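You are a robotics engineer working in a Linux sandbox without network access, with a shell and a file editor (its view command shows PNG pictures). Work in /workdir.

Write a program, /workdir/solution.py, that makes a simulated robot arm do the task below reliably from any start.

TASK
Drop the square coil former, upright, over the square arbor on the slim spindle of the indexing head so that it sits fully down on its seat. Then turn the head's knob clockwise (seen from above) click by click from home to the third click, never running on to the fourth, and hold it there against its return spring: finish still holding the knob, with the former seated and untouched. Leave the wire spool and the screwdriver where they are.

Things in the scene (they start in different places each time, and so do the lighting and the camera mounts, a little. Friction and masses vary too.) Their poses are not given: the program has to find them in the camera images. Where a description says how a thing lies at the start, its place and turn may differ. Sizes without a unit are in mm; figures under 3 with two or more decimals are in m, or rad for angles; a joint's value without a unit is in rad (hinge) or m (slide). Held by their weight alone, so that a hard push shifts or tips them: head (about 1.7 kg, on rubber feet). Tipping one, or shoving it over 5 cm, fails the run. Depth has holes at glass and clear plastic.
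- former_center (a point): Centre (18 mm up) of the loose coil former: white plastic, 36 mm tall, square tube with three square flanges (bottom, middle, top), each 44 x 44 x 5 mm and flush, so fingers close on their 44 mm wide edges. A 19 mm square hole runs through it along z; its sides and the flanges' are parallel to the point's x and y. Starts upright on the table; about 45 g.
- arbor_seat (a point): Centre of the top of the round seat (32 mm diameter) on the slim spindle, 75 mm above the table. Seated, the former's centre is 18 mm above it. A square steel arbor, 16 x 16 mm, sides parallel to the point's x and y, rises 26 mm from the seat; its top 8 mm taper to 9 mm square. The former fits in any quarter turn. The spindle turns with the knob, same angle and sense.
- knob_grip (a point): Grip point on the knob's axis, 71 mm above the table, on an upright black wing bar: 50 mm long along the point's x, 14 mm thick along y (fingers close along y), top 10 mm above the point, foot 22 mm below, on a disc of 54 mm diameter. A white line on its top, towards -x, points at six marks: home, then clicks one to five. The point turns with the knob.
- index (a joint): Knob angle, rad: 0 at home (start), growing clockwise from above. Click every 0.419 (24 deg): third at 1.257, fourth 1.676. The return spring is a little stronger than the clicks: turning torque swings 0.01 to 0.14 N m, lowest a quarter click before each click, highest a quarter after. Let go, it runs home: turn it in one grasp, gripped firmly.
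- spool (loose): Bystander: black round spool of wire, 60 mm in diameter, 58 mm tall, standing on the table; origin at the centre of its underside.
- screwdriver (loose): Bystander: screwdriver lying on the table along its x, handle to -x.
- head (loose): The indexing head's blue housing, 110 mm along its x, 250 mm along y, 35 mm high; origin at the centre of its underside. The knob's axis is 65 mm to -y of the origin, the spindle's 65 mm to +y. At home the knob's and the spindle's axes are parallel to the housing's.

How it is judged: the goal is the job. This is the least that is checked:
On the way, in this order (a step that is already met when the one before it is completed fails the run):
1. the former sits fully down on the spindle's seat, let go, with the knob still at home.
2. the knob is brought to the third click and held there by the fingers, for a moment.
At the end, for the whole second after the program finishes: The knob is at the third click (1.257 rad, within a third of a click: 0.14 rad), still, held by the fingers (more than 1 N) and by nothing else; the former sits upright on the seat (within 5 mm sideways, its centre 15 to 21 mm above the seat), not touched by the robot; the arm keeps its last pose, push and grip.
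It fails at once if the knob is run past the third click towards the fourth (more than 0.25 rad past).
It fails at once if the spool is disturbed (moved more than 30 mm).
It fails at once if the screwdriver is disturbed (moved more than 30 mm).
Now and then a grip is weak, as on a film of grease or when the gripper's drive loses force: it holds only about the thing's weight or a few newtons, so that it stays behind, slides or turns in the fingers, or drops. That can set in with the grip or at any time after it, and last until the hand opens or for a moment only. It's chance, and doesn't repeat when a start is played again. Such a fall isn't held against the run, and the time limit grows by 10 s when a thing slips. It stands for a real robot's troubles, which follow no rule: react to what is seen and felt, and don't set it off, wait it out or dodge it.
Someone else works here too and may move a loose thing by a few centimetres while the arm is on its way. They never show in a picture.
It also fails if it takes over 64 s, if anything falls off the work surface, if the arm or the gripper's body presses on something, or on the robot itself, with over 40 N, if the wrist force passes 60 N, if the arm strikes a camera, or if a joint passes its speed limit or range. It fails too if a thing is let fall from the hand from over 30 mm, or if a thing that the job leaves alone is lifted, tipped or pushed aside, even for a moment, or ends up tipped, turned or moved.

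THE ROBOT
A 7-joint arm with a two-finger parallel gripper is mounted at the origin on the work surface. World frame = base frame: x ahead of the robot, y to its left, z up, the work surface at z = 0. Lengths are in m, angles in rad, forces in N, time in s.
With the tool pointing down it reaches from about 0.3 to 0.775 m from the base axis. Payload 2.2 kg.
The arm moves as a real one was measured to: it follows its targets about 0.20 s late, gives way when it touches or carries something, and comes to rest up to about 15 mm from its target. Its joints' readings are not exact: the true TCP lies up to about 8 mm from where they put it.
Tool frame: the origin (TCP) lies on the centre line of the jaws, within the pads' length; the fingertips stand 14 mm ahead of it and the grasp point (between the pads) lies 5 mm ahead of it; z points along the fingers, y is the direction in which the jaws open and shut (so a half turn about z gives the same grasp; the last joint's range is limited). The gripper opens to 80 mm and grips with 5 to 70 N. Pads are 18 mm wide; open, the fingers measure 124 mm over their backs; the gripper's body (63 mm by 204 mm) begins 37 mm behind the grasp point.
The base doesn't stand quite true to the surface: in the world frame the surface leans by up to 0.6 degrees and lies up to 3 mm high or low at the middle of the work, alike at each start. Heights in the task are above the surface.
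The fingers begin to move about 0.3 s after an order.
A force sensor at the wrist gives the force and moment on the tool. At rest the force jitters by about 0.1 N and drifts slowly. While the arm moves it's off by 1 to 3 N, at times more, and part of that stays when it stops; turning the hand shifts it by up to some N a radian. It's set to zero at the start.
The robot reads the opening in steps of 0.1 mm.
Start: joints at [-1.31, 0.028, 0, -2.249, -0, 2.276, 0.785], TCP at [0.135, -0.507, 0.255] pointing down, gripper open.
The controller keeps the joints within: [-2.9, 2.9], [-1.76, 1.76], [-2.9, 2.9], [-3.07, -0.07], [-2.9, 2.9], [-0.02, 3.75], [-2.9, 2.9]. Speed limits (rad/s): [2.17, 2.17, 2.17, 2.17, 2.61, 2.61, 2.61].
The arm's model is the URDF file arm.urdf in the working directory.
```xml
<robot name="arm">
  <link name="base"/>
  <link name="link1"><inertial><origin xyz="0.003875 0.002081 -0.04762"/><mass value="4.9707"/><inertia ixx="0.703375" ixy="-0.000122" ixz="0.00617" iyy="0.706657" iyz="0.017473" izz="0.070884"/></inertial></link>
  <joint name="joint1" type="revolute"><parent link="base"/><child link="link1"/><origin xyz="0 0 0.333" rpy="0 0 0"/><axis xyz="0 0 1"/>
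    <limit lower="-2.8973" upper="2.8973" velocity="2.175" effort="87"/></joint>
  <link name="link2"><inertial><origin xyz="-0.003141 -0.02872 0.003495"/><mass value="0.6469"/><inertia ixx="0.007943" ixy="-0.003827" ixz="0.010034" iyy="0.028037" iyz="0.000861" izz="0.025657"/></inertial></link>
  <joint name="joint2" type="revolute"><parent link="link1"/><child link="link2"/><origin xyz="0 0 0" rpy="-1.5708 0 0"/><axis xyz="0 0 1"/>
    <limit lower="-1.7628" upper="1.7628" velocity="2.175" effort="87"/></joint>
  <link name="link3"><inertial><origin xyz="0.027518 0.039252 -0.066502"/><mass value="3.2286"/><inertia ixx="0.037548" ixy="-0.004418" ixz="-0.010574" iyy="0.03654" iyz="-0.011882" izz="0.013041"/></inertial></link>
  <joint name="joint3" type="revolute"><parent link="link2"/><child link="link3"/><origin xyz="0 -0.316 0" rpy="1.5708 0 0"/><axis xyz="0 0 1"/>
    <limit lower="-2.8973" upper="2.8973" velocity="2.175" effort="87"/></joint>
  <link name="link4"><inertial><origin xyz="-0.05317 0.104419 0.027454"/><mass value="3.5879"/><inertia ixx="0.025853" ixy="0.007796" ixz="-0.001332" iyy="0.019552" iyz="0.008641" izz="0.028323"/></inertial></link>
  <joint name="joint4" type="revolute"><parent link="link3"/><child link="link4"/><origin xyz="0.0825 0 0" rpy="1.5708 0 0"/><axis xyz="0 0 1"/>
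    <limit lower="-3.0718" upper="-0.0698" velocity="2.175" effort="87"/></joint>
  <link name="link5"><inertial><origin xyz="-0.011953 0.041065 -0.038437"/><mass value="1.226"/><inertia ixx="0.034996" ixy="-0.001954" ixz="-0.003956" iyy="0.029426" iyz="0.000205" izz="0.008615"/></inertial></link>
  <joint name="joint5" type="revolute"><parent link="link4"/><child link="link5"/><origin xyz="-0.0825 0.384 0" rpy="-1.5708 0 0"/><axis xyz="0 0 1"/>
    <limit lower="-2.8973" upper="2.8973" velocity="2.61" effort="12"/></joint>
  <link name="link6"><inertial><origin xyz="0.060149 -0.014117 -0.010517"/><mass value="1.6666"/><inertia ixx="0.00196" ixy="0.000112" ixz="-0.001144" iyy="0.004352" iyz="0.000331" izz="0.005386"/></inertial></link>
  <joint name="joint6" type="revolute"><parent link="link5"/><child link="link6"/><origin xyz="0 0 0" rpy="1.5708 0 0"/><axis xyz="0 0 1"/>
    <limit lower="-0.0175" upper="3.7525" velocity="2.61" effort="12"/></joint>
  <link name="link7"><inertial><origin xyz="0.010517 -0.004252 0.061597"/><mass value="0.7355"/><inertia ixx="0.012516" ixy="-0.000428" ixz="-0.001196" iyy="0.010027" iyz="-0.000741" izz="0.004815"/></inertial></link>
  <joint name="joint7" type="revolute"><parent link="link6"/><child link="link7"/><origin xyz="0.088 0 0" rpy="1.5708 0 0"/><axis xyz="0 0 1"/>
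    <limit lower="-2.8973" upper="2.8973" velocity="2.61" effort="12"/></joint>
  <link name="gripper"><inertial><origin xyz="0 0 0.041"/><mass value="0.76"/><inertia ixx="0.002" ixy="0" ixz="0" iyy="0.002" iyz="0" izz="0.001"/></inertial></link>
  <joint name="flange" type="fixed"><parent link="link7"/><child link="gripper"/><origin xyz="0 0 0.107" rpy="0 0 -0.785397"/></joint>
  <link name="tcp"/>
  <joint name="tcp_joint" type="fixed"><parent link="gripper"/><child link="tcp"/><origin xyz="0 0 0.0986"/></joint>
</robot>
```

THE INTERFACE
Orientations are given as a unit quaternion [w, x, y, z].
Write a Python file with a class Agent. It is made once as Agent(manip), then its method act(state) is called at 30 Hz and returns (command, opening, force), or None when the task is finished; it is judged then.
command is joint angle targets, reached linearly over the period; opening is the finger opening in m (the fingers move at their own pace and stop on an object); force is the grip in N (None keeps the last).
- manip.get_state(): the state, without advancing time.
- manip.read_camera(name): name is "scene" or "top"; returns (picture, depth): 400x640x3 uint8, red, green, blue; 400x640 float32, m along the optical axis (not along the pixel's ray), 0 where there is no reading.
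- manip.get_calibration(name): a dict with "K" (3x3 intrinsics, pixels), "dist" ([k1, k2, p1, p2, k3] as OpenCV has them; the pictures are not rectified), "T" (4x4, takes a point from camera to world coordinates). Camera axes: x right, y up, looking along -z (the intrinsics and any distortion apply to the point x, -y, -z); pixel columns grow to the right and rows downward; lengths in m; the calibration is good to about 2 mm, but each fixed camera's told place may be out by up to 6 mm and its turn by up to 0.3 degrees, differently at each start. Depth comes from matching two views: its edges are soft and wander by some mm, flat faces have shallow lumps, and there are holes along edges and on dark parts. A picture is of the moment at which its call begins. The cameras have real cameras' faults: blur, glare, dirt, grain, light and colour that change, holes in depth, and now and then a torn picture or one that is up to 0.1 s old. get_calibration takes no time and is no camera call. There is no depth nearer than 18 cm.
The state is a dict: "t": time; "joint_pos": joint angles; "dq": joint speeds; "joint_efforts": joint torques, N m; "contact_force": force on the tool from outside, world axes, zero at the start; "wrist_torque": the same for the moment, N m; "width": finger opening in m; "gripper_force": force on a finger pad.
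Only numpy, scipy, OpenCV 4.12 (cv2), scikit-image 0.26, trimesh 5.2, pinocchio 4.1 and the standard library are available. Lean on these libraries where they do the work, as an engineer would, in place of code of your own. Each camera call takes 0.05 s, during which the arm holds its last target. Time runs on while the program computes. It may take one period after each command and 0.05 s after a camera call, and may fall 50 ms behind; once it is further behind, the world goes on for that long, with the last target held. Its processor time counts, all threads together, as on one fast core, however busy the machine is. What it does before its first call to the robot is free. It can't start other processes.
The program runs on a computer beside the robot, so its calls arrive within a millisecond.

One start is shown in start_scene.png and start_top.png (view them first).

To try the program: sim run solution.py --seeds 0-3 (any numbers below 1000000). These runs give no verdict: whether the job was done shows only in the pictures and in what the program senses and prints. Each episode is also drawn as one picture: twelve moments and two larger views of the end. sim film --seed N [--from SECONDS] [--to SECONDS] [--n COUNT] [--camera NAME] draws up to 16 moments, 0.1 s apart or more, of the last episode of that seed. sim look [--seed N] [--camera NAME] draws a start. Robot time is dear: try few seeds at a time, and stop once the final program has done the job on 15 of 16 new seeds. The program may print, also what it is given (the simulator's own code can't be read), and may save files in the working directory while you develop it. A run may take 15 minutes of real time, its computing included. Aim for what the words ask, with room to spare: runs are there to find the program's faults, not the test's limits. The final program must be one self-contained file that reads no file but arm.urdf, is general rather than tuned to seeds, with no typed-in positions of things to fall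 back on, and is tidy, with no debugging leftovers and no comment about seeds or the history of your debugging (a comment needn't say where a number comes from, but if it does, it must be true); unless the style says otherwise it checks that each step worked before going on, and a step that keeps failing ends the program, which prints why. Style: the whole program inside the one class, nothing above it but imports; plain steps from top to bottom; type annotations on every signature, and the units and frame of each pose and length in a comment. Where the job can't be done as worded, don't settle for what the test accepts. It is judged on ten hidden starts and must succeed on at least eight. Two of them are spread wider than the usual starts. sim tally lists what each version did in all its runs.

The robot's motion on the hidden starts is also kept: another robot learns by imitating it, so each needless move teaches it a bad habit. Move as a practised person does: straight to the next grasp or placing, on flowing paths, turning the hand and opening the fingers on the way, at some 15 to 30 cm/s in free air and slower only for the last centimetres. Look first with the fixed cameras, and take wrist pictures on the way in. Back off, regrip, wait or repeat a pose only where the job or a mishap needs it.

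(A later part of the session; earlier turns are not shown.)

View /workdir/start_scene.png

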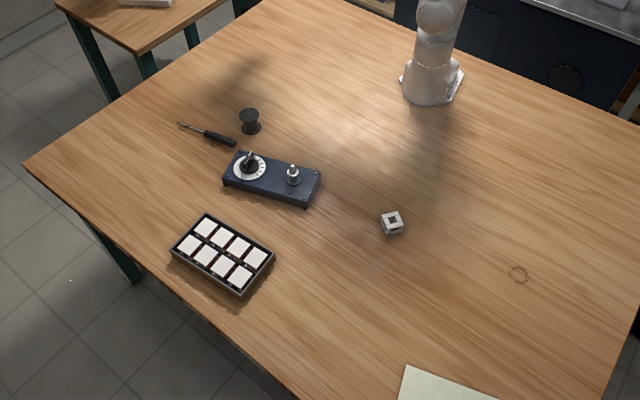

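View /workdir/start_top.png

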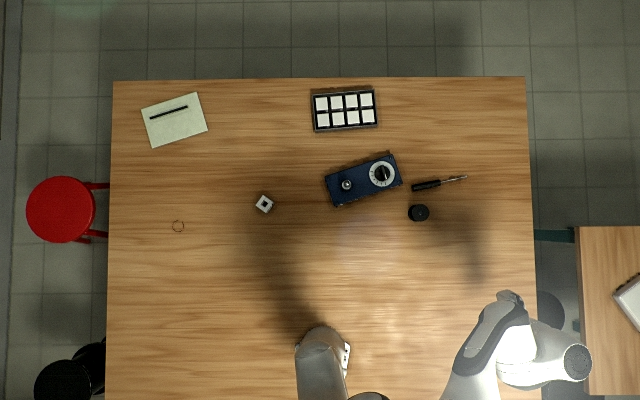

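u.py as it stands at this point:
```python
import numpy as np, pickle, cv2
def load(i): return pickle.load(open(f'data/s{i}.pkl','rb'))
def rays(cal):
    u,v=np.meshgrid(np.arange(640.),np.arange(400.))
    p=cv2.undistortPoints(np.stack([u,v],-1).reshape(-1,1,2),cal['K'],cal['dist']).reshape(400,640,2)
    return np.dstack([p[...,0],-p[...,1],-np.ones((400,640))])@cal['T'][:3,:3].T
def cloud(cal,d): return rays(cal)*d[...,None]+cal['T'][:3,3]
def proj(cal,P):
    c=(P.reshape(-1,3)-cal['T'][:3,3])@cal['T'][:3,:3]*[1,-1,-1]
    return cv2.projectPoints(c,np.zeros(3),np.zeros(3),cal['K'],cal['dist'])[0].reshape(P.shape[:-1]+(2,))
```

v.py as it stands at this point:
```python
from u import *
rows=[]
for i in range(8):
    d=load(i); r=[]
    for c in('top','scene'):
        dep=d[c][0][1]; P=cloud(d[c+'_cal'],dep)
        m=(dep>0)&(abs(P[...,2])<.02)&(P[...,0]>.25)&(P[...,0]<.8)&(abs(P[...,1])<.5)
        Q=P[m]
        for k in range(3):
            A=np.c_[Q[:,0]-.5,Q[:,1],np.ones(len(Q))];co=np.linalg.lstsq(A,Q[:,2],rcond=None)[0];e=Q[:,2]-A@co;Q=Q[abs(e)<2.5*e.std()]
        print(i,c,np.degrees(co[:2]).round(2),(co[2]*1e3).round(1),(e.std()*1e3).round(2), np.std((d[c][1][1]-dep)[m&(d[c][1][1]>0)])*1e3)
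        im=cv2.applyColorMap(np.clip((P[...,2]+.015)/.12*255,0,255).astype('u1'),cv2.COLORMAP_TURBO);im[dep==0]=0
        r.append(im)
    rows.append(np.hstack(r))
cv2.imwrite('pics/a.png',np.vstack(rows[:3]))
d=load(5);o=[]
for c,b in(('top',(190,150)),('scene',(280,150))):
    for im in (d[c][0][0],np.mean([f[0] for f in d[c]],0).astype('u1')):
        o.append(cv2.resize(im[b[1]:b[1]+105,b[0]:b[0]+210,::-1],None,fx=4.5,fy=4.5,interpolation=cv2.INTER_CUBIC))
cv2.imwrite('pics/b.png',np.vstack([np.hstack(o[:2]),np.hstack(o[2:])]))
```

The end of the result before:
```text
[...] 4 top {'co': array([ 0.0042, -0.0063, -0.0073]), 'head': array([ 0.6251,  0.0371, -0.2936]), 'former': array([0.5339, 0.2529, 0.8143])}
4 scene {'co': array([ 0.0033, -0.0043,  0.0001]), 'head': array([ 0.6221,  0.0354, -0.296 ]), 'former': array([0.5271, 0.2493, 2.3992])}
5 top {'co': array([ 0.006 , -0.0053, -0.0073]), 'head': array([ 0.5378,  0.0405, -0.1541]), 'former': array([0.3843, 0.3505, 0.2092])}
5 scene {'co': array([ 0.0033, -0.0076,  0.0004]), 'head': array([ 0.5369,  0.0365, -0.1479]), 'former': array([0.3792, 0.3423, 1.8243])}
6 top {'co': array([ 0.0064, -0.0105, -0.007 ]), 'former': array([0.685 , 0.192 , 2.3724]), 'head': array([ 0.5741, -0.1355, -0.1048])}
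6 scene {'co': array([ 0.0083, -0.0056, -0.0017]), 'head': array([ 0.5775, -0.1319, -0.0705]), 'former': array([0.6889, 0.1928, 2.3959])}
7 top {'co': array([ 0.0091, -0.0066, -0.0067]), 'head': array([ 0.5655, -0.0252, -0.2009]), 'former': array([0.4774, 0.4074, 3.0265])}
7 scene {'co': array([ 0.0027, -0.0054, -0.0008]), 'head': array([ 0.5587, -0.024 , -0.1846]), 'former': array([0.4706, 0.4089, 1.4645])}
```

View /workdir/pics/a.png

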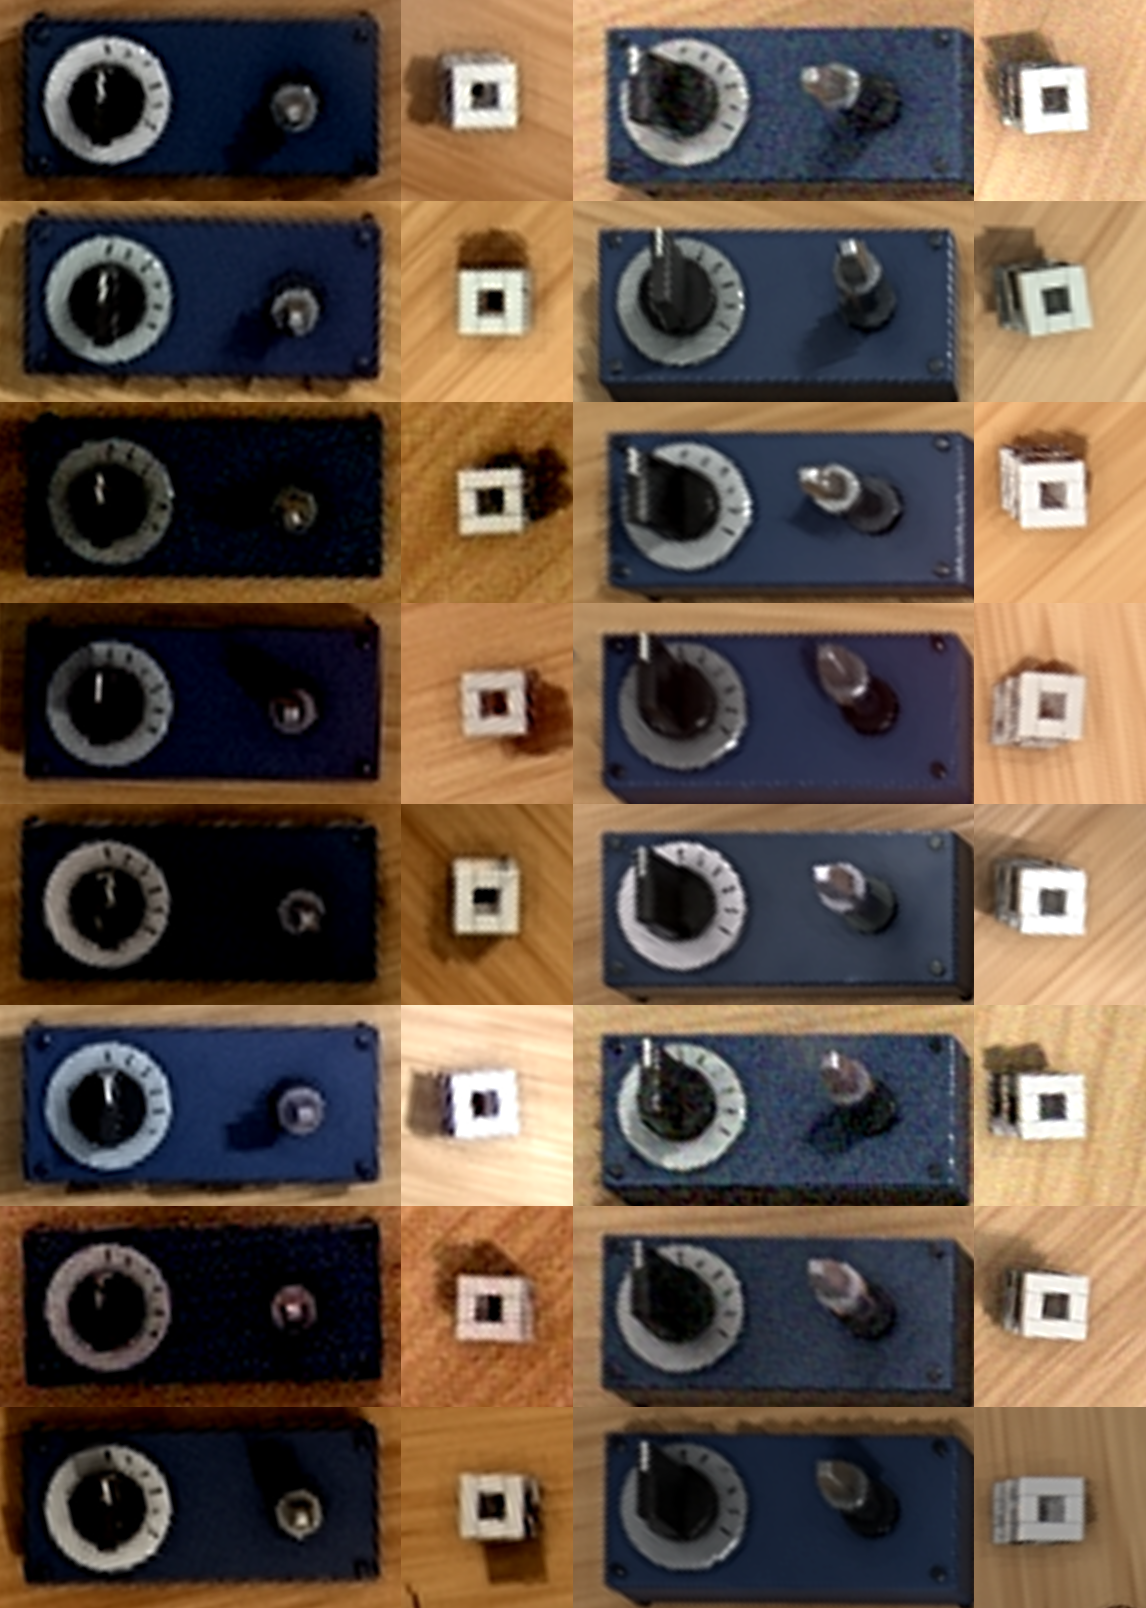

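```bash
cd /workdir; (cat u.py; sed -e '/^from u import/d' -e '/^if __name__/,$d' p1.py; cat <<'E'
import pinocchio as pin, time
class Agent:
    def __init__(s,m):
        s.m=m; s.model=pin.buildModelFromUrdf('arm.urdf'); s.data=s.model.createData(); s.f=s.model.getFrameId('tcp')
        s.g=s.run(); s.open=.08; s.force=30; s.log=[]; s.pics=[]
        s.cal={c:m.get_calibration(c) for c in('top','scene')}
    def fk(s,q):
        pin.framesForwardKinematics(s.model,s.data,q); M=s.data.oMf[s.f]; return np.r_[M.translation,np.arctan2(M.rotation[1,0],M.rotation[0,0])]
    def ik(s,p,q):
        c,n=np.cos(p[3]),np.sin(p[3]);R=np.array([[c,n,0],[n,-c,0],[0,0,-1]]);q=q.copy()
        for i in range(4):
            pin.framesForwardKinematics(s.model,s.data,q); M=s.data.oMf[s.f]
            e=np.r_[p[:3]-M.translation,pin.log3(R@M.rotation.T)]
            J=pin.computeFrameJacobian(s.model,s.data,q,s.f,pin.LOCAL_WORLD_ALIGNED);J[:,2]=0
            q+=J.T@np.linalg.solve(J@J.T+1e-5*np.eye(6),e)
        return q
    def act(s,st):
        s.st=st
        try: next(s.g)
        except StopIteration:
            n='data/run_%d.pkl'%(s.cal['top']['T'][0,3]*1e5);print(n)
            pickle.dump(dict(log=s.log,pics=s.pics,cal=s.cal,o=s.o),open(n,'wb'));return None
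        s.q=s.ik(s.p,s.q); s.log.append((st,s.p.copy(),s.q.copy(),s.fk(st['joint_pos'])))
        return s.q,s.open,s.force
    def move(s,g,T,stop=None):
        a=s.p.copy();n=int(T*30)
        for i in range(1,n+1):
            u=i/n;s.p=a+(g-a)*(10*u**3-15*u**4+6*u**5);yield
            if stop and stop(): return
    def wait(s,T):
        for i in range(int(T*30)): yield
    def snap(s,tag):
        s.pics.append((tag,s.m.get_state(),{c:s.m.read_camera(c) for c in('scene','top')}))
    def run(s):
        s.q=s.st['joint_pos'].copy();s.p=s.fk(s.q);s.snap('start')
        s.o=o={c:coarse(s.cal[c],*s.pics[0][2][c]) for c in s.cal}
        f=(o['top']['former']+o['scene']['former'])/2;fy=(o['top']['former'][2]+.5)%(np.pi/2)-.5
        h=(o['top']['head']+o['scene']['head'])/2;a=h[:2]+.065*np.array([-np.sin(h[2]),np.cos(h[2])])
        yield from s.move(np.r_[f[:2],.12,fy],4);yield from s.wait(1);s.snap('above')
        yield from s.move(np.r_[f[:2],.065,fy],.6);yield from s.wait(.5);s.snap('low')
        e=s.p-s.fk(s.st['joint_pos'])
        yield from s.move(np.r_[f[:2],.027,fy]+e,.8);yield from s.wait(.5);s.snap('at')
        s.open=0;yield from s.wait(1.2);s.snap('grip')
        yield from s.move(np.r_[f[:2],.15,fy],1);yield from s.wait(.5);s.snap('lift')
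        yield from s.move(np.r_[a,.145,h[2]],2);yield from s.wait(1);s.snap('hover')
        for d in ([.002,0,0,0],[.002,0,0,0],[-.002,0,0,0],[-.002,0,0,0],[0,.002,0,0],[0,.002,0,0],[0,-.002,0,0],[0,-.002,0,0]):
            yield from s.move(s.p+d,.1);yield from s.wait(.6)
        e=s.p-s.fk(s.st['joint_pos']);f0=s.st['contact_force'].copy()
        yield from s.move(np.r_[a,.085,h[2]]+e,4,lambda:np.linalg.norm(s.st['contact_force']-f0)>10);yield from s.wait(1);s.snap('down')
E
) > t1.py; sim run t1.py --seeds 0-1; ls pics
```

```text
seed 0: ran (25.1 s)
  peaks (forces smoothed over 0.04 s; joint_speed as a share of its limit): {'wrist_N': 10.08, 'joint_speed': 0.66}
  printed:
    data/run_41236.pkl
seed 1: ran (23.93 s)
  peaks (forces smoothed over 0.04 s; joint_speed as a share of its limit): {'wrist_N': 10.52, 'joint_speed': 0.49}
  printed:
    data/run_39474.pkl
seed 0 drawn, picture: /workdir/pics/film_10_0.png
seed 1 drawn, picture: /workdir/pics/film_10_1.png
2 run
a.png
all_scene.png
all_top.png
b.png
film_10_0.png
film_10_1.png
```

```bash
cd /workdir; python -c "import matplotlib" ; cat > v.py <<'E'
from u import *
np.set_printoptions(suppress=True,linewidth=200,precision=1)
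R=[]
for n in(41236,39474):
    d=pickle.load(open(f'data/run_{n}.pkl','rb'));L=d['log'];T=np.array([l[0]['t'] for l in L])
    if n==41236:
      for st,p,q,x in L[::6]: print('%.2f'%st['t'],p*1e3,(x-p)*1e3,(st['joint_pos']-q)*1e3,st['contact_force'],st['wrist_torque']*100,'%.1f %.1f'%(st['width']*1e3,st['gripper_force']))
    for c in('scene','top'):
        r=[]
        for tag,st,im in d['pics'][1:]:
            if tag=='at':continue
            x=L[np.argmin(abs(T-st['t']))][3];uv=proj(d['cal'][c],x[:3])
            r.append(cv2.resize(cv2.getRectSubPix(im[c][0],(100,100),tuple(uv.round()+.5)),None,fx=3.2,fy=3.2,interpolation=cv2.INTER_CUBIC))
        R.append(np.hstack(r))
cv2.imwrite('pics/a.png',np.vstack(R)[...,::-1])
E
python v.py
```

View /workdir/pics/a.png

View /workdir/pics/film_10_0.png

```text
0.00 [  135.2  -506.7   253.9 -1310. ] [-0. -0.  0. -0.] [-0.   0.8  0.   1.6  0.  -2.6 -0. ] [0. 0. 0.] [-0.4 -0.3 -0.6] 80.5 0.0
0.30 [  136.   -505.    253.7 -1306.8] [-0.8 -1.5  0.  -3.2] [-2.2  4.5 -0.   6.3  0.  -4.3  1. ] [-0.1 -0.1  0. ] [-0.8  0.3  0.1] 80.5 0.0
0.50 [  139.6  -496.6   252.5 -1291.1] [ -4.7  -8.8   0.  -18.8] [-13.2  22.3  -0.   29.4   0.  -12.2   5.7] [-0.2 -0.2  0.2] [-2.4 -0.2  0.6] 80.0 0.0
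0.70 [  147.8  -477.7   249.8 -1255.6] [-10.2 -22.8  -1.4 -46.9] [-31.8  61.    0.   75.3   0.  -29.1  15.1] [-0.9 -0.4  0.1] [-5.1  3.2  1.8] 80.0 0.0
0.90 [  161.5  -446.1   245.3 -1196.4] [-14.4 -39.6  -2.1 -77.4] [-54.2 105.4   1.  126.6  -0.  -44.9  24.2] [-0.9 -0.9 -0.2] [-8.6  0.7  1.6] 80.0 0.0
1.10 [  181.   -401.1   238.9 -1111.9] [ -18.5  -56.4   -0.4 -105.9] [-85.3 142.2   2.8 167.8  -0.  -53.8  23.3] [-0.7 -0.6 -0.2] [-8.   1.5  0.7] 80.0 0.0
1.30 [  206.1  -343.1   230.6 -1003. ] [ -22.3  -71.7    1.8 -132.9] [-128.8  169.5    5.2  192.2   -0.   -55.2    9.2] [-2.5 -0.7 -0.1] [-8.7  4.7  0. ] 80.0 0.0
1.50 [ 236.2 -273.6  220.7 -872.8] [ -25.6  -84.1    4.  -148. ] [-187.6  178.8    8.2  192.3   -0.1  -50.4  -31.6] [-1.2  0.7  0.1] [-7.5  2.4 -1.4] 80.0 0.0
1.70 [ 270.2 -195.   209.5 -725.4] [ -29.4  -93.2    6.3 -150.4] [-258.6  148.9   10.7  158.8   -0.1  -49.2  -98.1] [-2.5 -0.3 -0. ] [-7.4  3.8  1. ] 80.0 0.0
1.90 [ 307.  -110.2  197.4 -566.3] [ -32.6  -97.5    9.  -160.2] [-314.4   56.4   14.1   85.3   -0.1  -64.  -141.4] [-2.4 -0.9  0.2] [-4.9  4.5  1. ] 80.0 0.0
2.10 [ 344.9  -22.5  184.9 -401.8] [ -37.   -98.3   12.5 -166. ] [-319.8  -80.5   15.   -20.4   -0.1  -81.2 -140.3] [-4.  -0.7  0.9] [-1.3  9.6  3.6] 80.0 0.0
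2.30 [ 382.7   64.6  172.5 -238.4] [ -44.9  -96.5   18.1 -165. ] [-272.9 -209.4   15.  -139.9   -0.   -66.6  -94.1] [-4.7  0.3  0.9] [ 2.  17.2  2.7] 80.0 0.0
2.50 [418.6 147.6 160.6 -82.6] [ -51.7  -94.4   23.4 -158.1] [-207.8 -271.3   15.  -231.2    0.   -23.3  -35.3] [-6.2 -1.8 -0.5] [-2.3 24.2  3.6] 80.0 0.0
2.70 [451.5 223.5 149.8  59.6] [ -50.9  -90.    26.4 -145.8] [-152.3 -271.1   15.  -272.9    0.    19.3    8.4] [-5.9 -1.4 -1. ] [-4.7 25.5  5.4] 80.0 0.0
2.90 [480.  289.3 140.4 183.2] [ -45.2  -79.7   24.  -142.8] [-108.7 -241.7   15.  -286.7    0.1   69.1   48.9] [-5.2 -3.7  0.6] [-6.7 20.9  5.6] 80.0 0.0
3.10 [503.3 343.2 132.7 284.1] [ -39.8  -66.    17.8 -131. ] [ -75.3 -204.9   15.  -279.6    0.1   98.3   70. ] [-5.1 -2.   0.4] [-6.3 22.8  5.2] 80.0 0.0
3.30 [520.9 383.7 126.9 360.2] [ -33.1  -51.9   12.8 -106.4] [ -53.3 -169.5   15.  -251.7    0.1  100.8   66.7] [-5.9 -4.4 -0.4] [-9.2 25.2  6.4] 80.0 0.0
3.50 [532.7 410.9 123.  411.3] [-25.6 -37.7   8.6 -79.3] [ -38.  -131.9   15.  -207.     0.1   89.6   54.2] [-5.6 -3.8 -0.9] [-10.1  23.5   7.1] 80.0 0.0
3.70 [539.2 426.  120.9 439.5] [-18.1 -24.    4.5 -53.5] [ -26.6  -91.1   14.9 -150.3    0.1   70.6   39.2] [-6.4 -4.9  0.2] [-12.   22.2   6.9] 80.0 0.0
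3.90 [541.6 431.7 120.1 450.1] [-11.3 -12.7   1.1 -32.7] [-18.4 -52.7  14.3 -93.1   0.1  49.9  25.6] [-6.2 -5.2 -0.7] [-13.3  22.8   7.9] 80.0 0.0
4.10 [541.9 432.3 120.  451.3] [ -6.5  -5.9  -1.1 -20.4] [-14.3 -26.6  13.8 -53.2   0.1  35.2  16.8] [-6.3 -5.2 -0.1] [-15.1  22.4   7.4] 80.0 0.0
4.30 [541.9 432.3 120.  451.3] [ -4.4  -4.2  -1.7 -17.2] [-13.9 -17.9  13.4 -39.3   0.1  29.8  13.7] [-6.3 -5.2  0.1] [-16.5  22.9   8.1] 80.0 0.0
4.50 [541.9 432.3 120.  451.3] [ -3.8  -4.   -1.5 -16.7] [-13.9 -16.7  13.2 -36.6   0.1  28.2  12.9] [-6.4 -5.2 -0.1] [-17.1  22.5   6.7] 80.0 0.0
4.70 [541.9 432.3 120.  451.3] [ -3.8  -3.9  -1.4 -16.6] [-13.9 -16.7  13.2 -36.2   0.1  27.8  12.9] [-6.6 -5.1 -0.1] [-17.2  24.2   7.3] 80.0 0.0
4.90 [541.9 432.3 120.  451.3] [ -3.8  -3.9  -1.4 -16.6] [-13.9 -16.7  13.2 -36.2   0.1  27.8  12.8] [-6.5 -5.2 -0.2] [-16.8  24.2   7.1] 80.0 0.0
5.10 [541.9 432.3 119.9 451.3] [ -3.8  -3.9  -1.3 -16.6] [-13.9 -16.8  13.2 -36.2   0.1  27.7  12.8] [-6.5 -5.3 -0.2] [-17.   23.3   8. ] 80.0 0.0
5.40 [541.9 432.3 103.6 451.3] [ -3.8  -4.   14.7 -16.6] [-13.9 -44.6  13.2 -38.4   0.1   1.6  12.8] [-6.7 -5.  -0.1] [-15.4  23.2   7.4] 80.0 0.0
5.60 [541.9 432.3  72.4 451.3] [ -6.1  -5.7  35.3 -16.6] [-13.9 -85.7  13.2 -48.    0.1 -43.4  12.8] [-6.8 -5.2  1.3] [-15.   22.8   6. ] 80.0 0.0
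5.80 [541.9 432.3  65.  451.3] [ -8.1  -7.4  13.9 -17. ] [-13.9 -50.2  13.  -46.4   0.1 -19.6  12.7] [-6.1 -5.4 -0.1] [-13.1  22.4   8.5] 80.0 0.0
6.00 [541.9 432.3  65.  451.3] [ -7.8  -7.4  -3.6 -17.1] [-13.9 -14.5  12.7 -33.6   0.1  -0.3  12.3] [-6.1 -5.  -0.3] [-14.4  19.3   6.7] 80.0 0.0
6.20 [541.9 432.3  65.  451.3] [ -5.6  -5.6  -2.3 -17.1] [-13.9 -11.6  12.7 -25.4   0.1  -0.1  12.3] [-6.4 -5.2  0.3] [-14.5  19.1   8.1] 80.0 0.0
6.50 [542.1 432.5  63.7 451.9] [ -4.9  -5.1   0.1 -17.7] [-13.8 -14.8  12.7 -24.8   0.1  -1.3  12.9] [-6.4 -5.1 -0. ] [-16.1  21.6   8.5] 80.0 0.0
6.70 [543.6 434.   52.3 457.2] [ -6.5  -6.7  11.1 -22.3] [-14.2 -42.7  12.7 -43.    0.1 -11.5  17. ] [-6.1 -5.2  0.4] [-14.2  20.3   8.2] 80.0 0.0
6.90 [545.8 436.3  36.1 464.8] [ -9.   -8.9  20.4 -25.4] [-14.5 -69.6  12.7 -64.7   0.1 -20.4  19.8] [-6.9 -5.3  1.5] [-16.3  19.9   7.8] 80.0 0.0
7.10 [546.8 437.3  28.6 468.4] [ -9.1  -8.7  11.9 -22.3] [-14.2 -52.4  12.7 -58.6   0.1 -11.4  16.7] [-6.4 -5.   0.5] [-13.9  22.4   6.3] 80.0 0.0
7.30 [546.8 437.3  28.4 468.4] [ -7.8  -7.4   0.3 -18.6] [-13.8 -22.9  12.7 -38.6   0.1  -2.9  13. ] [-6.5 -5.4 -0.5] [-15.   20.9   9.2] 80.0 0.0
7.50 [546.8 437.3  28.4 468.4] [ -6.3  -6.2  -0.7 -17.7] [-13.8 -16.3  12.7 -29.8   0.1  -2.6  12.1] [-6.4 -5.4  0.1] [-14.1  20.2   8.1] 80.0 0.0
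7.70 [546.8 437.3  28.4 468.4] [ -5.4  -5.5   0.3 -17.5] [-13.7 -16.3  12.7 -27.3   0.1  -2.6  12. ] [-6.4 -5.2  0. ] [-13.9  20.    7.4] 80.0 0.0
8.00 [546.8 437.3  28.4 468.4] [ -5.4  -5.4   0.3 -17.5] [-13.7 -16.3  12.7 -27.2   0.1  -2.6  12. ] [-6.3 -5.2  0. ] [-15.1  19.6   7.7] 80.0 0.0
8.20 [546.8 437.3  28.4 468.4] [ -5.4  -5.4   0.3 -17.4] [-13.7 -16.3  12.7 -27.2   0.1  -2.6  12. ] [-6.3 -5.3 -0. ] [-15.6  18.8   6.1] 73.9 0.0
8.40 [546.8 437.3  28.4 468.4] [ -5.4  -5.4   0.3 -17.4] [-13.7 -16.3  12.7 -27.2   0.1  -2.6  11.9] [-6.3 -5.4 -0.1] [-15.9  20.6   6.7] 54.4 0.0
8.60 [546.8 437.3  28.4 468.4] [ -5.2  -5.4   0.4 -17.5] [-13.6 -16.2  12.5 -26.8   0.1  -2.6  11.8] [-6.3 -5.2  0.1] [-15.8  20.    8. ] 43.7 30.0
8.80 [546.8 437.3  28.4 468.4] [ -5.2  -5.4   0.4 -17.4] [-13.6 -16.2  12.5 -26.8   0.1  -2.6  11.8] [-6.3 -5.3  0. ] [-17.   19.6  10.2] 43.7 30.0
9.00 [546.8 437.3  28.5 468.4] [ -5.2  -5.4   0.3 -17.4] [-13.6 -16.1  12.5 -26.8   0.1  -2.6  11.8] [-6.4 -5.3 -0. ] [-16.6  19.5   6.9] 43.7 30.0
9.30 [546.4 436.9  39.  467. ] [ -4.8  -5.  -10.1 -15.9] [-13.5   7.2  12.5 -14.7   0.1   8.8  10.5] [-6.4 -5.3 -0.3] [-16.5  21.5   6.9] 43.7 30.0
9.50 [545.  435.4  74.2 462. ] [ -1.6  -2.1 -42.4 -11. ] [-13.1  80.   12.5  21.6   0.1  51.    5.9] [-6.8 -5.3 -1.2] [-18.9  21.8   8.4] 43.7 30.0
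9.70 [543.2 433.6 118.2 455.8] [  5.2   3.6 -61.9  -4.6] [-12.6 128.   12.4  46.8   0.1  89.1   0.2] [-6.3 -5.1 -1.7] [-17.7  21.5   8.9] 43.7 30.0
9.90 [542.1 432.5 145.7 451.9] [  9.9   7.2 -42.1  -0.3] [-12.3  99.6  12.1  50.7   0.1  62.7  -3.4] [-7.1 -4.5 -0.4] [-18.8  21.2   7.4] 43.7 30.0
10.10 [541.9 432.3 150.  451.3] [ 8.5  5.8 -9.9  0.7] [-12.3  39.2  11.8  35.8   0.1  18.8  -4. ] [-5.9 -5.2  0.9] [-17.3  24.1   8.3] 43.7 30.0
10.30 [541.9 432.3 150.  451.3] [ 5.7  3.5 -2.8  0.7] [-12.3  18.5  11.7  20.9   0.1   9.8  -4. ] [-6.5 -5.7  0.2] [-18.8  24.6   7.8] 43.7 30.0
10.50 [541.9 432.3 150.  451.3] [ 3.6  1.6 -6.   0.5] [-12.3  18.4  11.4  13.5   0.1   9.8  -4. ] [-6.4 -5.3 -0.2] [-17.2  24.4   6.9] 43.7 30.0
10.80 [542.  430.9 150.  449.2] [ 3.2  2.7 -6.4  2.6] [-10.6  20.7  11.3  16.6   0.1   8.1  -4.4] [-6.5 -5.2 -0.4] [-16.5  22.7   7.3] 43.7 30.0
11.00 [543.6 414.  149.8 423. ] [ 2.1 18.6 -6.6 27.6] [ 10.1  47.3   9.7  62.2   0.1 -11.8  -9.9] [-6.3 -4.9 -0.5] [-13.3  23.1   7.3] 43.7 30.0
11.20 [547.6 369.5 149.4 354.1] [-0.4 50.  -8.5 81.6] [ 60.3  98.6   0.2 147.4   0.1 -56.8 -21.3] [-7.7 -3.4 -0.9] [-3.6 25.8  8.5] 43.7 30.0
11.40 [554.1 297.6 148.7 242.6] [  1.3  81.8  -9.4 133. ] [112.2 137.1  -6.  208.6   0.1 -84.6 -25.8] [-6.5 -4.3 -1. ] [ 0.9 23.1  7.5] 43.7 30.0
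11.60 [562.4 206.9 147.8 102.1] [  5.7 100.1  -9.8 166.3] [153.4 139.8 -10.3 208.    0.1 -83.5 -21.9] [-7.  -3.5 -0.3] [-0.8 19.9  6.4] 43.7 30.0
11.80 [571.  111.2 146.9 -46.2] [  7.2 101.   -9.1 171.1] [173.3 105.9 -13.4 150.2   0.1 -61.9  -9.9] [-6.8 -3.5  0.3] [-5.5 16.8  5.4] 43.7 30.0
12.00 [ 578.8   25.4  146.  -179.1] [  4.4  86.6  -7.7 142.1] [161.5  55.4 -14.9  70.5   0.1 -33.5   5.6] [-5.1 -4.4 -1.4] [-9.4 15.4  5.7] 43.7 30.0
12.20 [ 584.6  -38.   145.4 -277.4] [ 0.3 61.4 -6.2 97.8] [120.7  16.7 -15.1  11.9   0.1 -12.8   8.8] [-5.2 -4.1  1.1] [-10.4  16.4   5.4] 43.7 30.0
12.40 [ 587.7  -72.8  145.1 -331.3] [-3.8 30.8 -5.6 49. ] [ 67.3  -0.1 -15.1 -14.    0.1  -2.5   4.2] [-6.2 -2.2 -1.2] [-15.2  14.2   3.1] 43.7 30.0
12.60 [ 588.6  -82.5  145.  -346.3] [-7.1  5.5 -4.5  6.2] [ 23.4  -5.5 -15.1 -20.    0.1   0.7   3.1] [-4.7 -1.6  0.1] [-12.8  15.6   2.7] 43.7 30.0
12.80 [ 588.6  -82.7  145.  -346.6] [-6.7 -3.1 -3.1 -8.2] [  9.   -5.6 -15.  -16.5   0.1   0.7   3.1] [-4.9 -1.5 -0.2] [-6.1 13.9  1.9] 43.7 30.0
13.00 [ 588.6  -82.7  145.  -346.6] [-6.3 -0.9 -3.  -4.9] [  9.   -5.6 -11.4 -16.2   0.1   0.7   3.1] [-4.7 -1.5 -0.2] [-1.8 12.7  3.7] 43.7 30.0
13.20 [ 588.6  -82.7  145.  -346.6] [-6.2 -0.4 -3.  -4.1] [  9.   -5.6 -10.7 -16.2   0.1   0.7   3.1] [-4.7 -1.4 -0.2] [-2.7 15.9  3. ] 43.7 30.0
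13.40 [ 588.6  -82.7  145.  -346.6] [-6.2 -0.4 -3.  -4.1] [  9.   -5.6 -10.7 -16.2   0.1   0.7   3.1] [-4.8 -1.4 -0.2] [-2.  15.4  3.8] 43.7 30.0
13.60 [ 588.6  -82.7  145.  -346.6] [-6.2 -0.4 -3.  -4.1] [  9.   -5.6 -10.7 -16.2   0.1   0.7   3.1] [-4.9 -1.5 -0.2] [-1.4 15.2  3.1] 43.7 30.0
13.90 [ 590.6  -82.7  145.  -346.6] [-8.2 -0.4 -3.  -4.1] [  8.5 -10.3 -10.7 -24.    0.1   3.8   2.7] [-4.8 -1.5 -0.2] [-1.7 14.7  4.7] 43.7 30.0
14.10 [ 590.6  -82.7  145.  -346.6] [-7.2 -0.6 -2.2 -4.1] [  8.5 -10.3 -10.7 -21.8   0.1   3.8   2.7] [-5.  -1.2  0.1] [-1.7 14.7  3.1] 43.7 30.0
14.30 [ 590.6  -82.7  145.  -346.6] [-6.8 -0.6 -1.8 -4.1] [  8.5 -10.3 -10.7 -21.    0.1   3.8   2.7] [-4.8 -1.3 -0.3] [-2.6 16.5  3.5] 43.7 30.0
14.50 [ 591.   -82.7  145.  -346.6] [-7.3 -0.6 -1.8 -4.1] [  8.4 -11.3 -10.7 -22.6   0.1   4.4   2.6] [-4.9 -1.3 -0.3] [-1.7 17.   3.5] 43.7 30.0
14.70 [ 592.6  -82.7  145.  -346.6] [-8.4 -0.6 -1.6 -4.1] [  8.1 -14.8 -10.6 -27.7   0.1   6.9   2.2] [-4.9 -1.4 -0.3] [-4.7 16.1  3.5] 43.7 30.0
14.90 [ 592.6  -82.7  145.  -346.6] [-7.2 -0.7 -1.2 -3.9] [  8.1 -13.4 -10.4 -24.6   0.1   6.9   2.2] [-5.  -1.5 -0.3] [-2.3 17.4  4.3] 43.7 30.0
15.10 [ 592.6  -82.7  145.  -346.6] [-7.1 -0.7 -1.3 -3.9] [  8.1 -12.6 -10.4 -23.9   0.1   6.9   2.2] [-4.8 -1.2 -0.2] [-2.4 16.3  1.9] 43.7 30.0
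15.30 [ 590.6  -82.7  145.  -346.6] [-5.1 -0.7 -1.4 -3.9] [  8.5  -7.7 -10.4 -15.9   0.1   3.8   2.7] [-4.8 -1.4 -0.4] [-1.8 17.3  2.8] 43.7 30.0
15.50 [ 590.6  -82.7  145.  -346.6] [-5.1 -0.7 -1.4 -3.9] [  8.5  -7.7 -10.4 -15.9   0.1   3.8   2.7] [-4.8 -1.5 -0.4] [-2.  15.6  2.2] 43.7 30.0
15.70 [ 590.6  -82.7  145.  -346.6] [-5.1 -0.7 -1.4 -3.9] [  8.5  -7.7 -10.4 -15.9   0.1   3.8   2.7] [-5.  -1.4 -0.2] [-2.  17.7  3.4] 43.7 30.0
15.90 [ 590.2  -82.7  145.  -346.6] [-4.6 -0.7 -1.4 -3.9] [  8.6  -6.7 -10.4 -14.3   0.1   3.2   2.8] [-4.9 -1.4 -0.3] [-2.8 15.1  3.3] 43.7 30.0
16.10 [ 588.6  -82.7  145.  -346.6] [-3.1 -0.7 -1.4 -3.9] [  9.   -2.9 -10.4  -8.1   0.1   0.7   3.1] [-4.7 -1.4 -0.2] [-1.7 15.5  3.8] 43.7 30.0
16.30 [ 588.6  -82.7  145.  -346.6] [-3.1 -0.7 -1.4 -3.9] [  9.   -2.9 -10.4  -8.1   0.1   0.7   3.1] [-4.8 -1.5 -0.4] [-1.3 15.9  3.4] 43.7 30.0
16.50 [ 588.6  -82.7  145.  -346.6] [-3.1 -0.7 -1.4 -3.9] [  9.   -2.9 -10.4  -8.1   0.1   0.7   3.1] [-4.9 -1.4 -0.4] [-2.4 14.8  2.7] 43.7 30.0
16.70 [ 588.6  -80.7  145.  -346.6] [-3.1 -2.7 -1.4 -3.9] [  5.6  -2.3 -10.4  -7.    0.1   0.3  -0.2] [-4.9 -1.4 -0.3] [-3.5 15.8  4.6] 43.7 30.0
16.90 [ 588.6  -80.7  145.  -346.6] [-3.  -2.  -1.4 -2.7] [ 5.7 -2.3 -9.2 -7.   0.1  0.3 -0.2] [-4.6 -1.3 -0.3] [-0.9 16.9  3. ] 43.7 30.0
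17.10 [ 588.6  -80.7  145.  -346.6] [-2.9 -1.6 -1.4 -2.2] [ 5.6 -2.3 -8.7 -7.   0.1  0.3 -0.2] [-4.7 -1.4 -0.3] [-2.7 16.1  3.4] 43.7 30.0
17.30 [ 588.6  -80.2  145.  -346.6] [-2.9 -2.1 -1.4 -2.2] [ 5.  -2.1 -8.7 -6.8  0.1  0.2 -0.9] [-4.9 -1.6 -0.3] [-3.3 16.2  3.5] 43.7 30.0
17.50 [ 588.6  -78.7  145.  -346.6] [-2.9 -3.3 -1.4 -1.7] [ 2.3 -1.6 -8.1 -6.   0.1 -0.1 -3.5] [-4.9 -1.6 -0.3] [-5.  16.3  3.5] 43.7 30.0
17.70 [ 588.6  -78.7  145.  -346.6] [-2.7 -2.3 -1.4 -0.2] [ 2.3 -1.6 -6.4 -6.   0.1 -0.1 -3.5] [-5.  -1.5 -0.5] [-5.9 17.5  4.1] 43.7 30.0
17.90 [ 588.6  -78.7  145.  -346.6] [-2.7 -2.2 -1.4 -0.1] [ 2.3 -1.6 -6.3 -6.   0.1 -0.1 -3.5] [-5.  -1.5 -0.4] [-2.6 16.2  3.2] 43.7 30.0
18.10 [ 588.6  -80.7  145.  -346.6] [-2.7 -0.2 -1.4 -0.1] [ 5.6 -2.3 -6.3 -7.   0.1  0.3 -0.2] [-4.9 -1.6 -0.5] [-3.6 16.1  4.5] 43.7 30.0
18.30 [ 588.6  -80.7  145.  -346.6] [-2.7 -0.2 -1.4 -0.1] [ 5.6 -2.3 -6.3 -7.   0.1  0.3 -0.2] [-4.9 -1.6 -0.4] [-3.2 15.9  3.2] 43.7 30.0
18.50 [ 588.6  -80.7  145.  -346.6] [-2.7 -0.2 -1.4 -0.1] [ 5.6 -2.3 -6.3 -7.   0.1  0.3 -0.2] [-5.  -1.7 -0.4] [-3.5 15.5  3.9] 43.7 30.0
18.70 [ 588.6  -81.1  145.  -346.6] [-2.7  0.2 -1.4 -0.1] [ 6.4 -2.4 -6.3 -7.3  0.1  0.4  0.5] [-4.9 -1.6 -0.5] [-3.2 16.   4.4] 43.7 30.0
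18.90 [ 588.6  -82.7  145.  -346.6] [-2.7  1.6 -1.4 -0.4] [ 8.7 -2.9 -6.3 -8.1  0.1  0.7  3.1] [-4.9 -1.5 -0.6] [-3.2 15.9  2.4] 43.7 30.0
19.10 [ 588.6  -82.7  145.  -346.6] [-2.9  0.8 -1.4 -1.8] [ 7.3 -2.9 -6.3 -8.1  0.1  0.7  3.1] [-4.8 -1.6 -0.4] [-3.7 15.   3.2] 43.7 30.0
19.30 [ 588.6  -82.7  145.  -346.6] [-2.9  0.7 -1.4 -2. ] [ 7.  -2.9 -6.3 -8.1  0.1  0.7  3.1] [-4.9 -1.5 -0.4] [-2.3 16.   2.7] 43.7 30.0
19.50 [ 588.6  -82.7  145.  -346.6] [-2.9  0.7 -1.4 -2. ] [ 7.  -3.  -6.3 -8.1  0.1  0.7  3.1] [-4.9 -1.5 -0.5] [-3.6 16.3  4.3] 43.7 30.0
19.70 [ 588.6  -82.7  144.7 -346.6] [-2.9  0.7 -1.1 -2. ] [ 7.  -3.5 -6.3 -8.1  0.1  0.2  3.2] [-4.7 -1.5 -0.7] [-1.6 15.6  2.1] 43.7 30.0
19.90 [ 588.7  -82.7  143.9 -346.6] [-2.9  0.7 -0.3 -2.1] [ 7.1 -5.2 -6.3 -8.2  0.1 -1.4  3.2] [-5.  -1.4 -0.4] [-3.1 16.3  3.5] 43.7 30.0
20.10 [ 588.8  -82.7  142.3 -346.5] [-3.1  0.7  0.9 -2.1] [ 7.1 -7.7 -6.3 -8.3  0.1 -4.5  3.3] [-4.8 -1.6 -0.4] [-2.6 16.1  3.8] 43.7 30.0
20.30 [ 588.9  -82.7  139.9 -346.4] [-3.7  0.8  2.  -2.2] [  7.1 -10.3  -6.3  -8.5   0.1  -9.1   3.4] [-4.8 -1.4 -0.2] [-2.  14.8  4.4] 43.7 30.0
20.50 [ 589.   -82.8  136.7 -346.3] [-4.5  0.9  3.  -2.3] [  7.1 -13.2  -6.3  -8.9   0.1 -15.3   3.5] [-4.8 -1.6 -0.4] [-2.6 12.8  3.7] 43.7 30.0
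20.70 [ 589.2  -82.8  132.7 -346.2] [-5.2  1.   4.2 -2.5] [  7.1 -16.2  -6.3  -9.4   0.1 -20.5   3.7] [-4.5 -1.4 -0.6] [-2.3 13.9  2.5] 43.7 30.0
20.90 [ 589.4  -82.8  128.1 -346. ] [-5.5  1.1  5.  -2.6] [  7.2 -18.3  -6.3 -10.3   0.1 -22.2   3.8] [-4.8 -1.4 -0.5] [-2.7 12.7  3. ] 43.7 30.0
21.10 [ 589.7  -82.9  122.9 -345.8] [-4.9  1.   9.2 -2.8] [  7.2 -26.7  -6.3 -11.3   0.1 -25.7   4.1] [-3.8 -1.6  0.9] [-11.1  -6.3   3. ] 43.7 30.0
21.30 [ 590.   -83.   117.5 -345.7] [-3.6  0.4  9.8 -3.6] [  6.5 -27.3  -6.3 -12.7   0.1 -17.1   4.3] [-2.7 -1.6  1.3] [-22.9 -40.5   4. ] 43.7 30.0
21.50 [ 590.2  -83.   112.1 -345.5] [-2.6 -0.3 10.6 -4.7] [  5.6 -28.   -6.3 -12.9   0.1 -12.5   4.5] [-2.  -2.3  0.2] [-27.6 -51.5   4.1] 43.7 30.0
21.70 [ 590.5  -83.1  106.7 -345.3] [-2.6 -0.5  9.1 -5.2] [  5.3 -25.   -6.3 -13.    0.1  -9.7   4.7] [-2.2 -2.6  0.3] [-30.5 -51.1   4.4] 43.7 30.0
21.90 [ 590.7  -83.1  101.7 -345.1] [-2.6 -0.5  8.1 -5.3] [  5.3 -22.8  -6.3 -12.5   0.1  -9.    4.9] [-2.1 -2.4  0.6] [-26.  -45.9   5.9] 43.7 30.0
22.10 [ 591.   -83.2   97.3 -345. ] [-2.4 -0.5  9.6 -5.5] [  5.4 -25.8  -6.3 -12.5   0.1 -11.6   5.1] [-5.4 -1.4  5.1] [ 6.5 28.3  4.8] 43.7 30.0
22.30 [ 591.1  -83.2   93.5 -344.8] [-2.6 -0.4 13.3 -5.6] [  5.4 -34.   -6.3 -14.2   0.1 -18.2   5.3] [-5.5 -1.3  6.3] [ 4.4 32.   3.8] 43.7 30.0
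22.50 [ 591.3  -83.3   90.6 -344.7] [-2.8 -0.4 16.2 -5.7] [  5.4 -40.4  -6.3 -15.6   0.1 -23.4   5.4] [-5.4 -1.3  8. ] [ 6.2 33.4  3.6] 43.7 30.0
22.70 [ 591.4  -83.3   88.8 -344.7] [-2.9 -0.4 18.  -5.8] [  5.4 -44.4  -6.3 -16.5   0.1 -26.3   5.5] [-6.1 -1.3  9.5] [ 6.8 46.3  3.5] 43.7 30.0
22.90 [ 591.4  -83.3   88.8 -344.7] [-2.9 -0.4 17.9 -5.8] [  5.4 -44.3  -6.3 -16.5   0.1 -26.2   5.5] [-6.2 -1.4 10. ] [ 9.2 52.   5. ] 43.7 30.0
23.10 [ 591.4  -83.3   88.8 -344.7] [-2.9 -0.4 17.9 -5.8] [  5.4 -44.3  -6.3 -16.5   0.1 -26.2   5.5] [-6.2 -1.2 10. ] [ 9.8 50.   4.1] 43.7 30.0
23.30 [ 591.4  -83.3   88.8 -344.7] [-2.9 -0.4 17.9 -5.8] [  5.4 -44.3  -6.3 -16.5   0.1 -26.2   5.5] [-6.2 -1.3 10. ] [ 9.1 51.2  3.2] 43.7 30.0
23.50 [ 591.4  -83.3   88.8 -344.7] [-2.9 -0.4 17.9 -5.8] [  5.4 -44.3  -6.3 -16.5   0.1 -26.2   5.5] [-6.1 -1.3 10. ] [ 8.9 51.3  4.3] 43.7 30.0
Traceback (most recent call last):
  File "<string>", line 1, in <module>
    import matplotlib
ModuleNotFoundError: No module named 'matplotlib'
```

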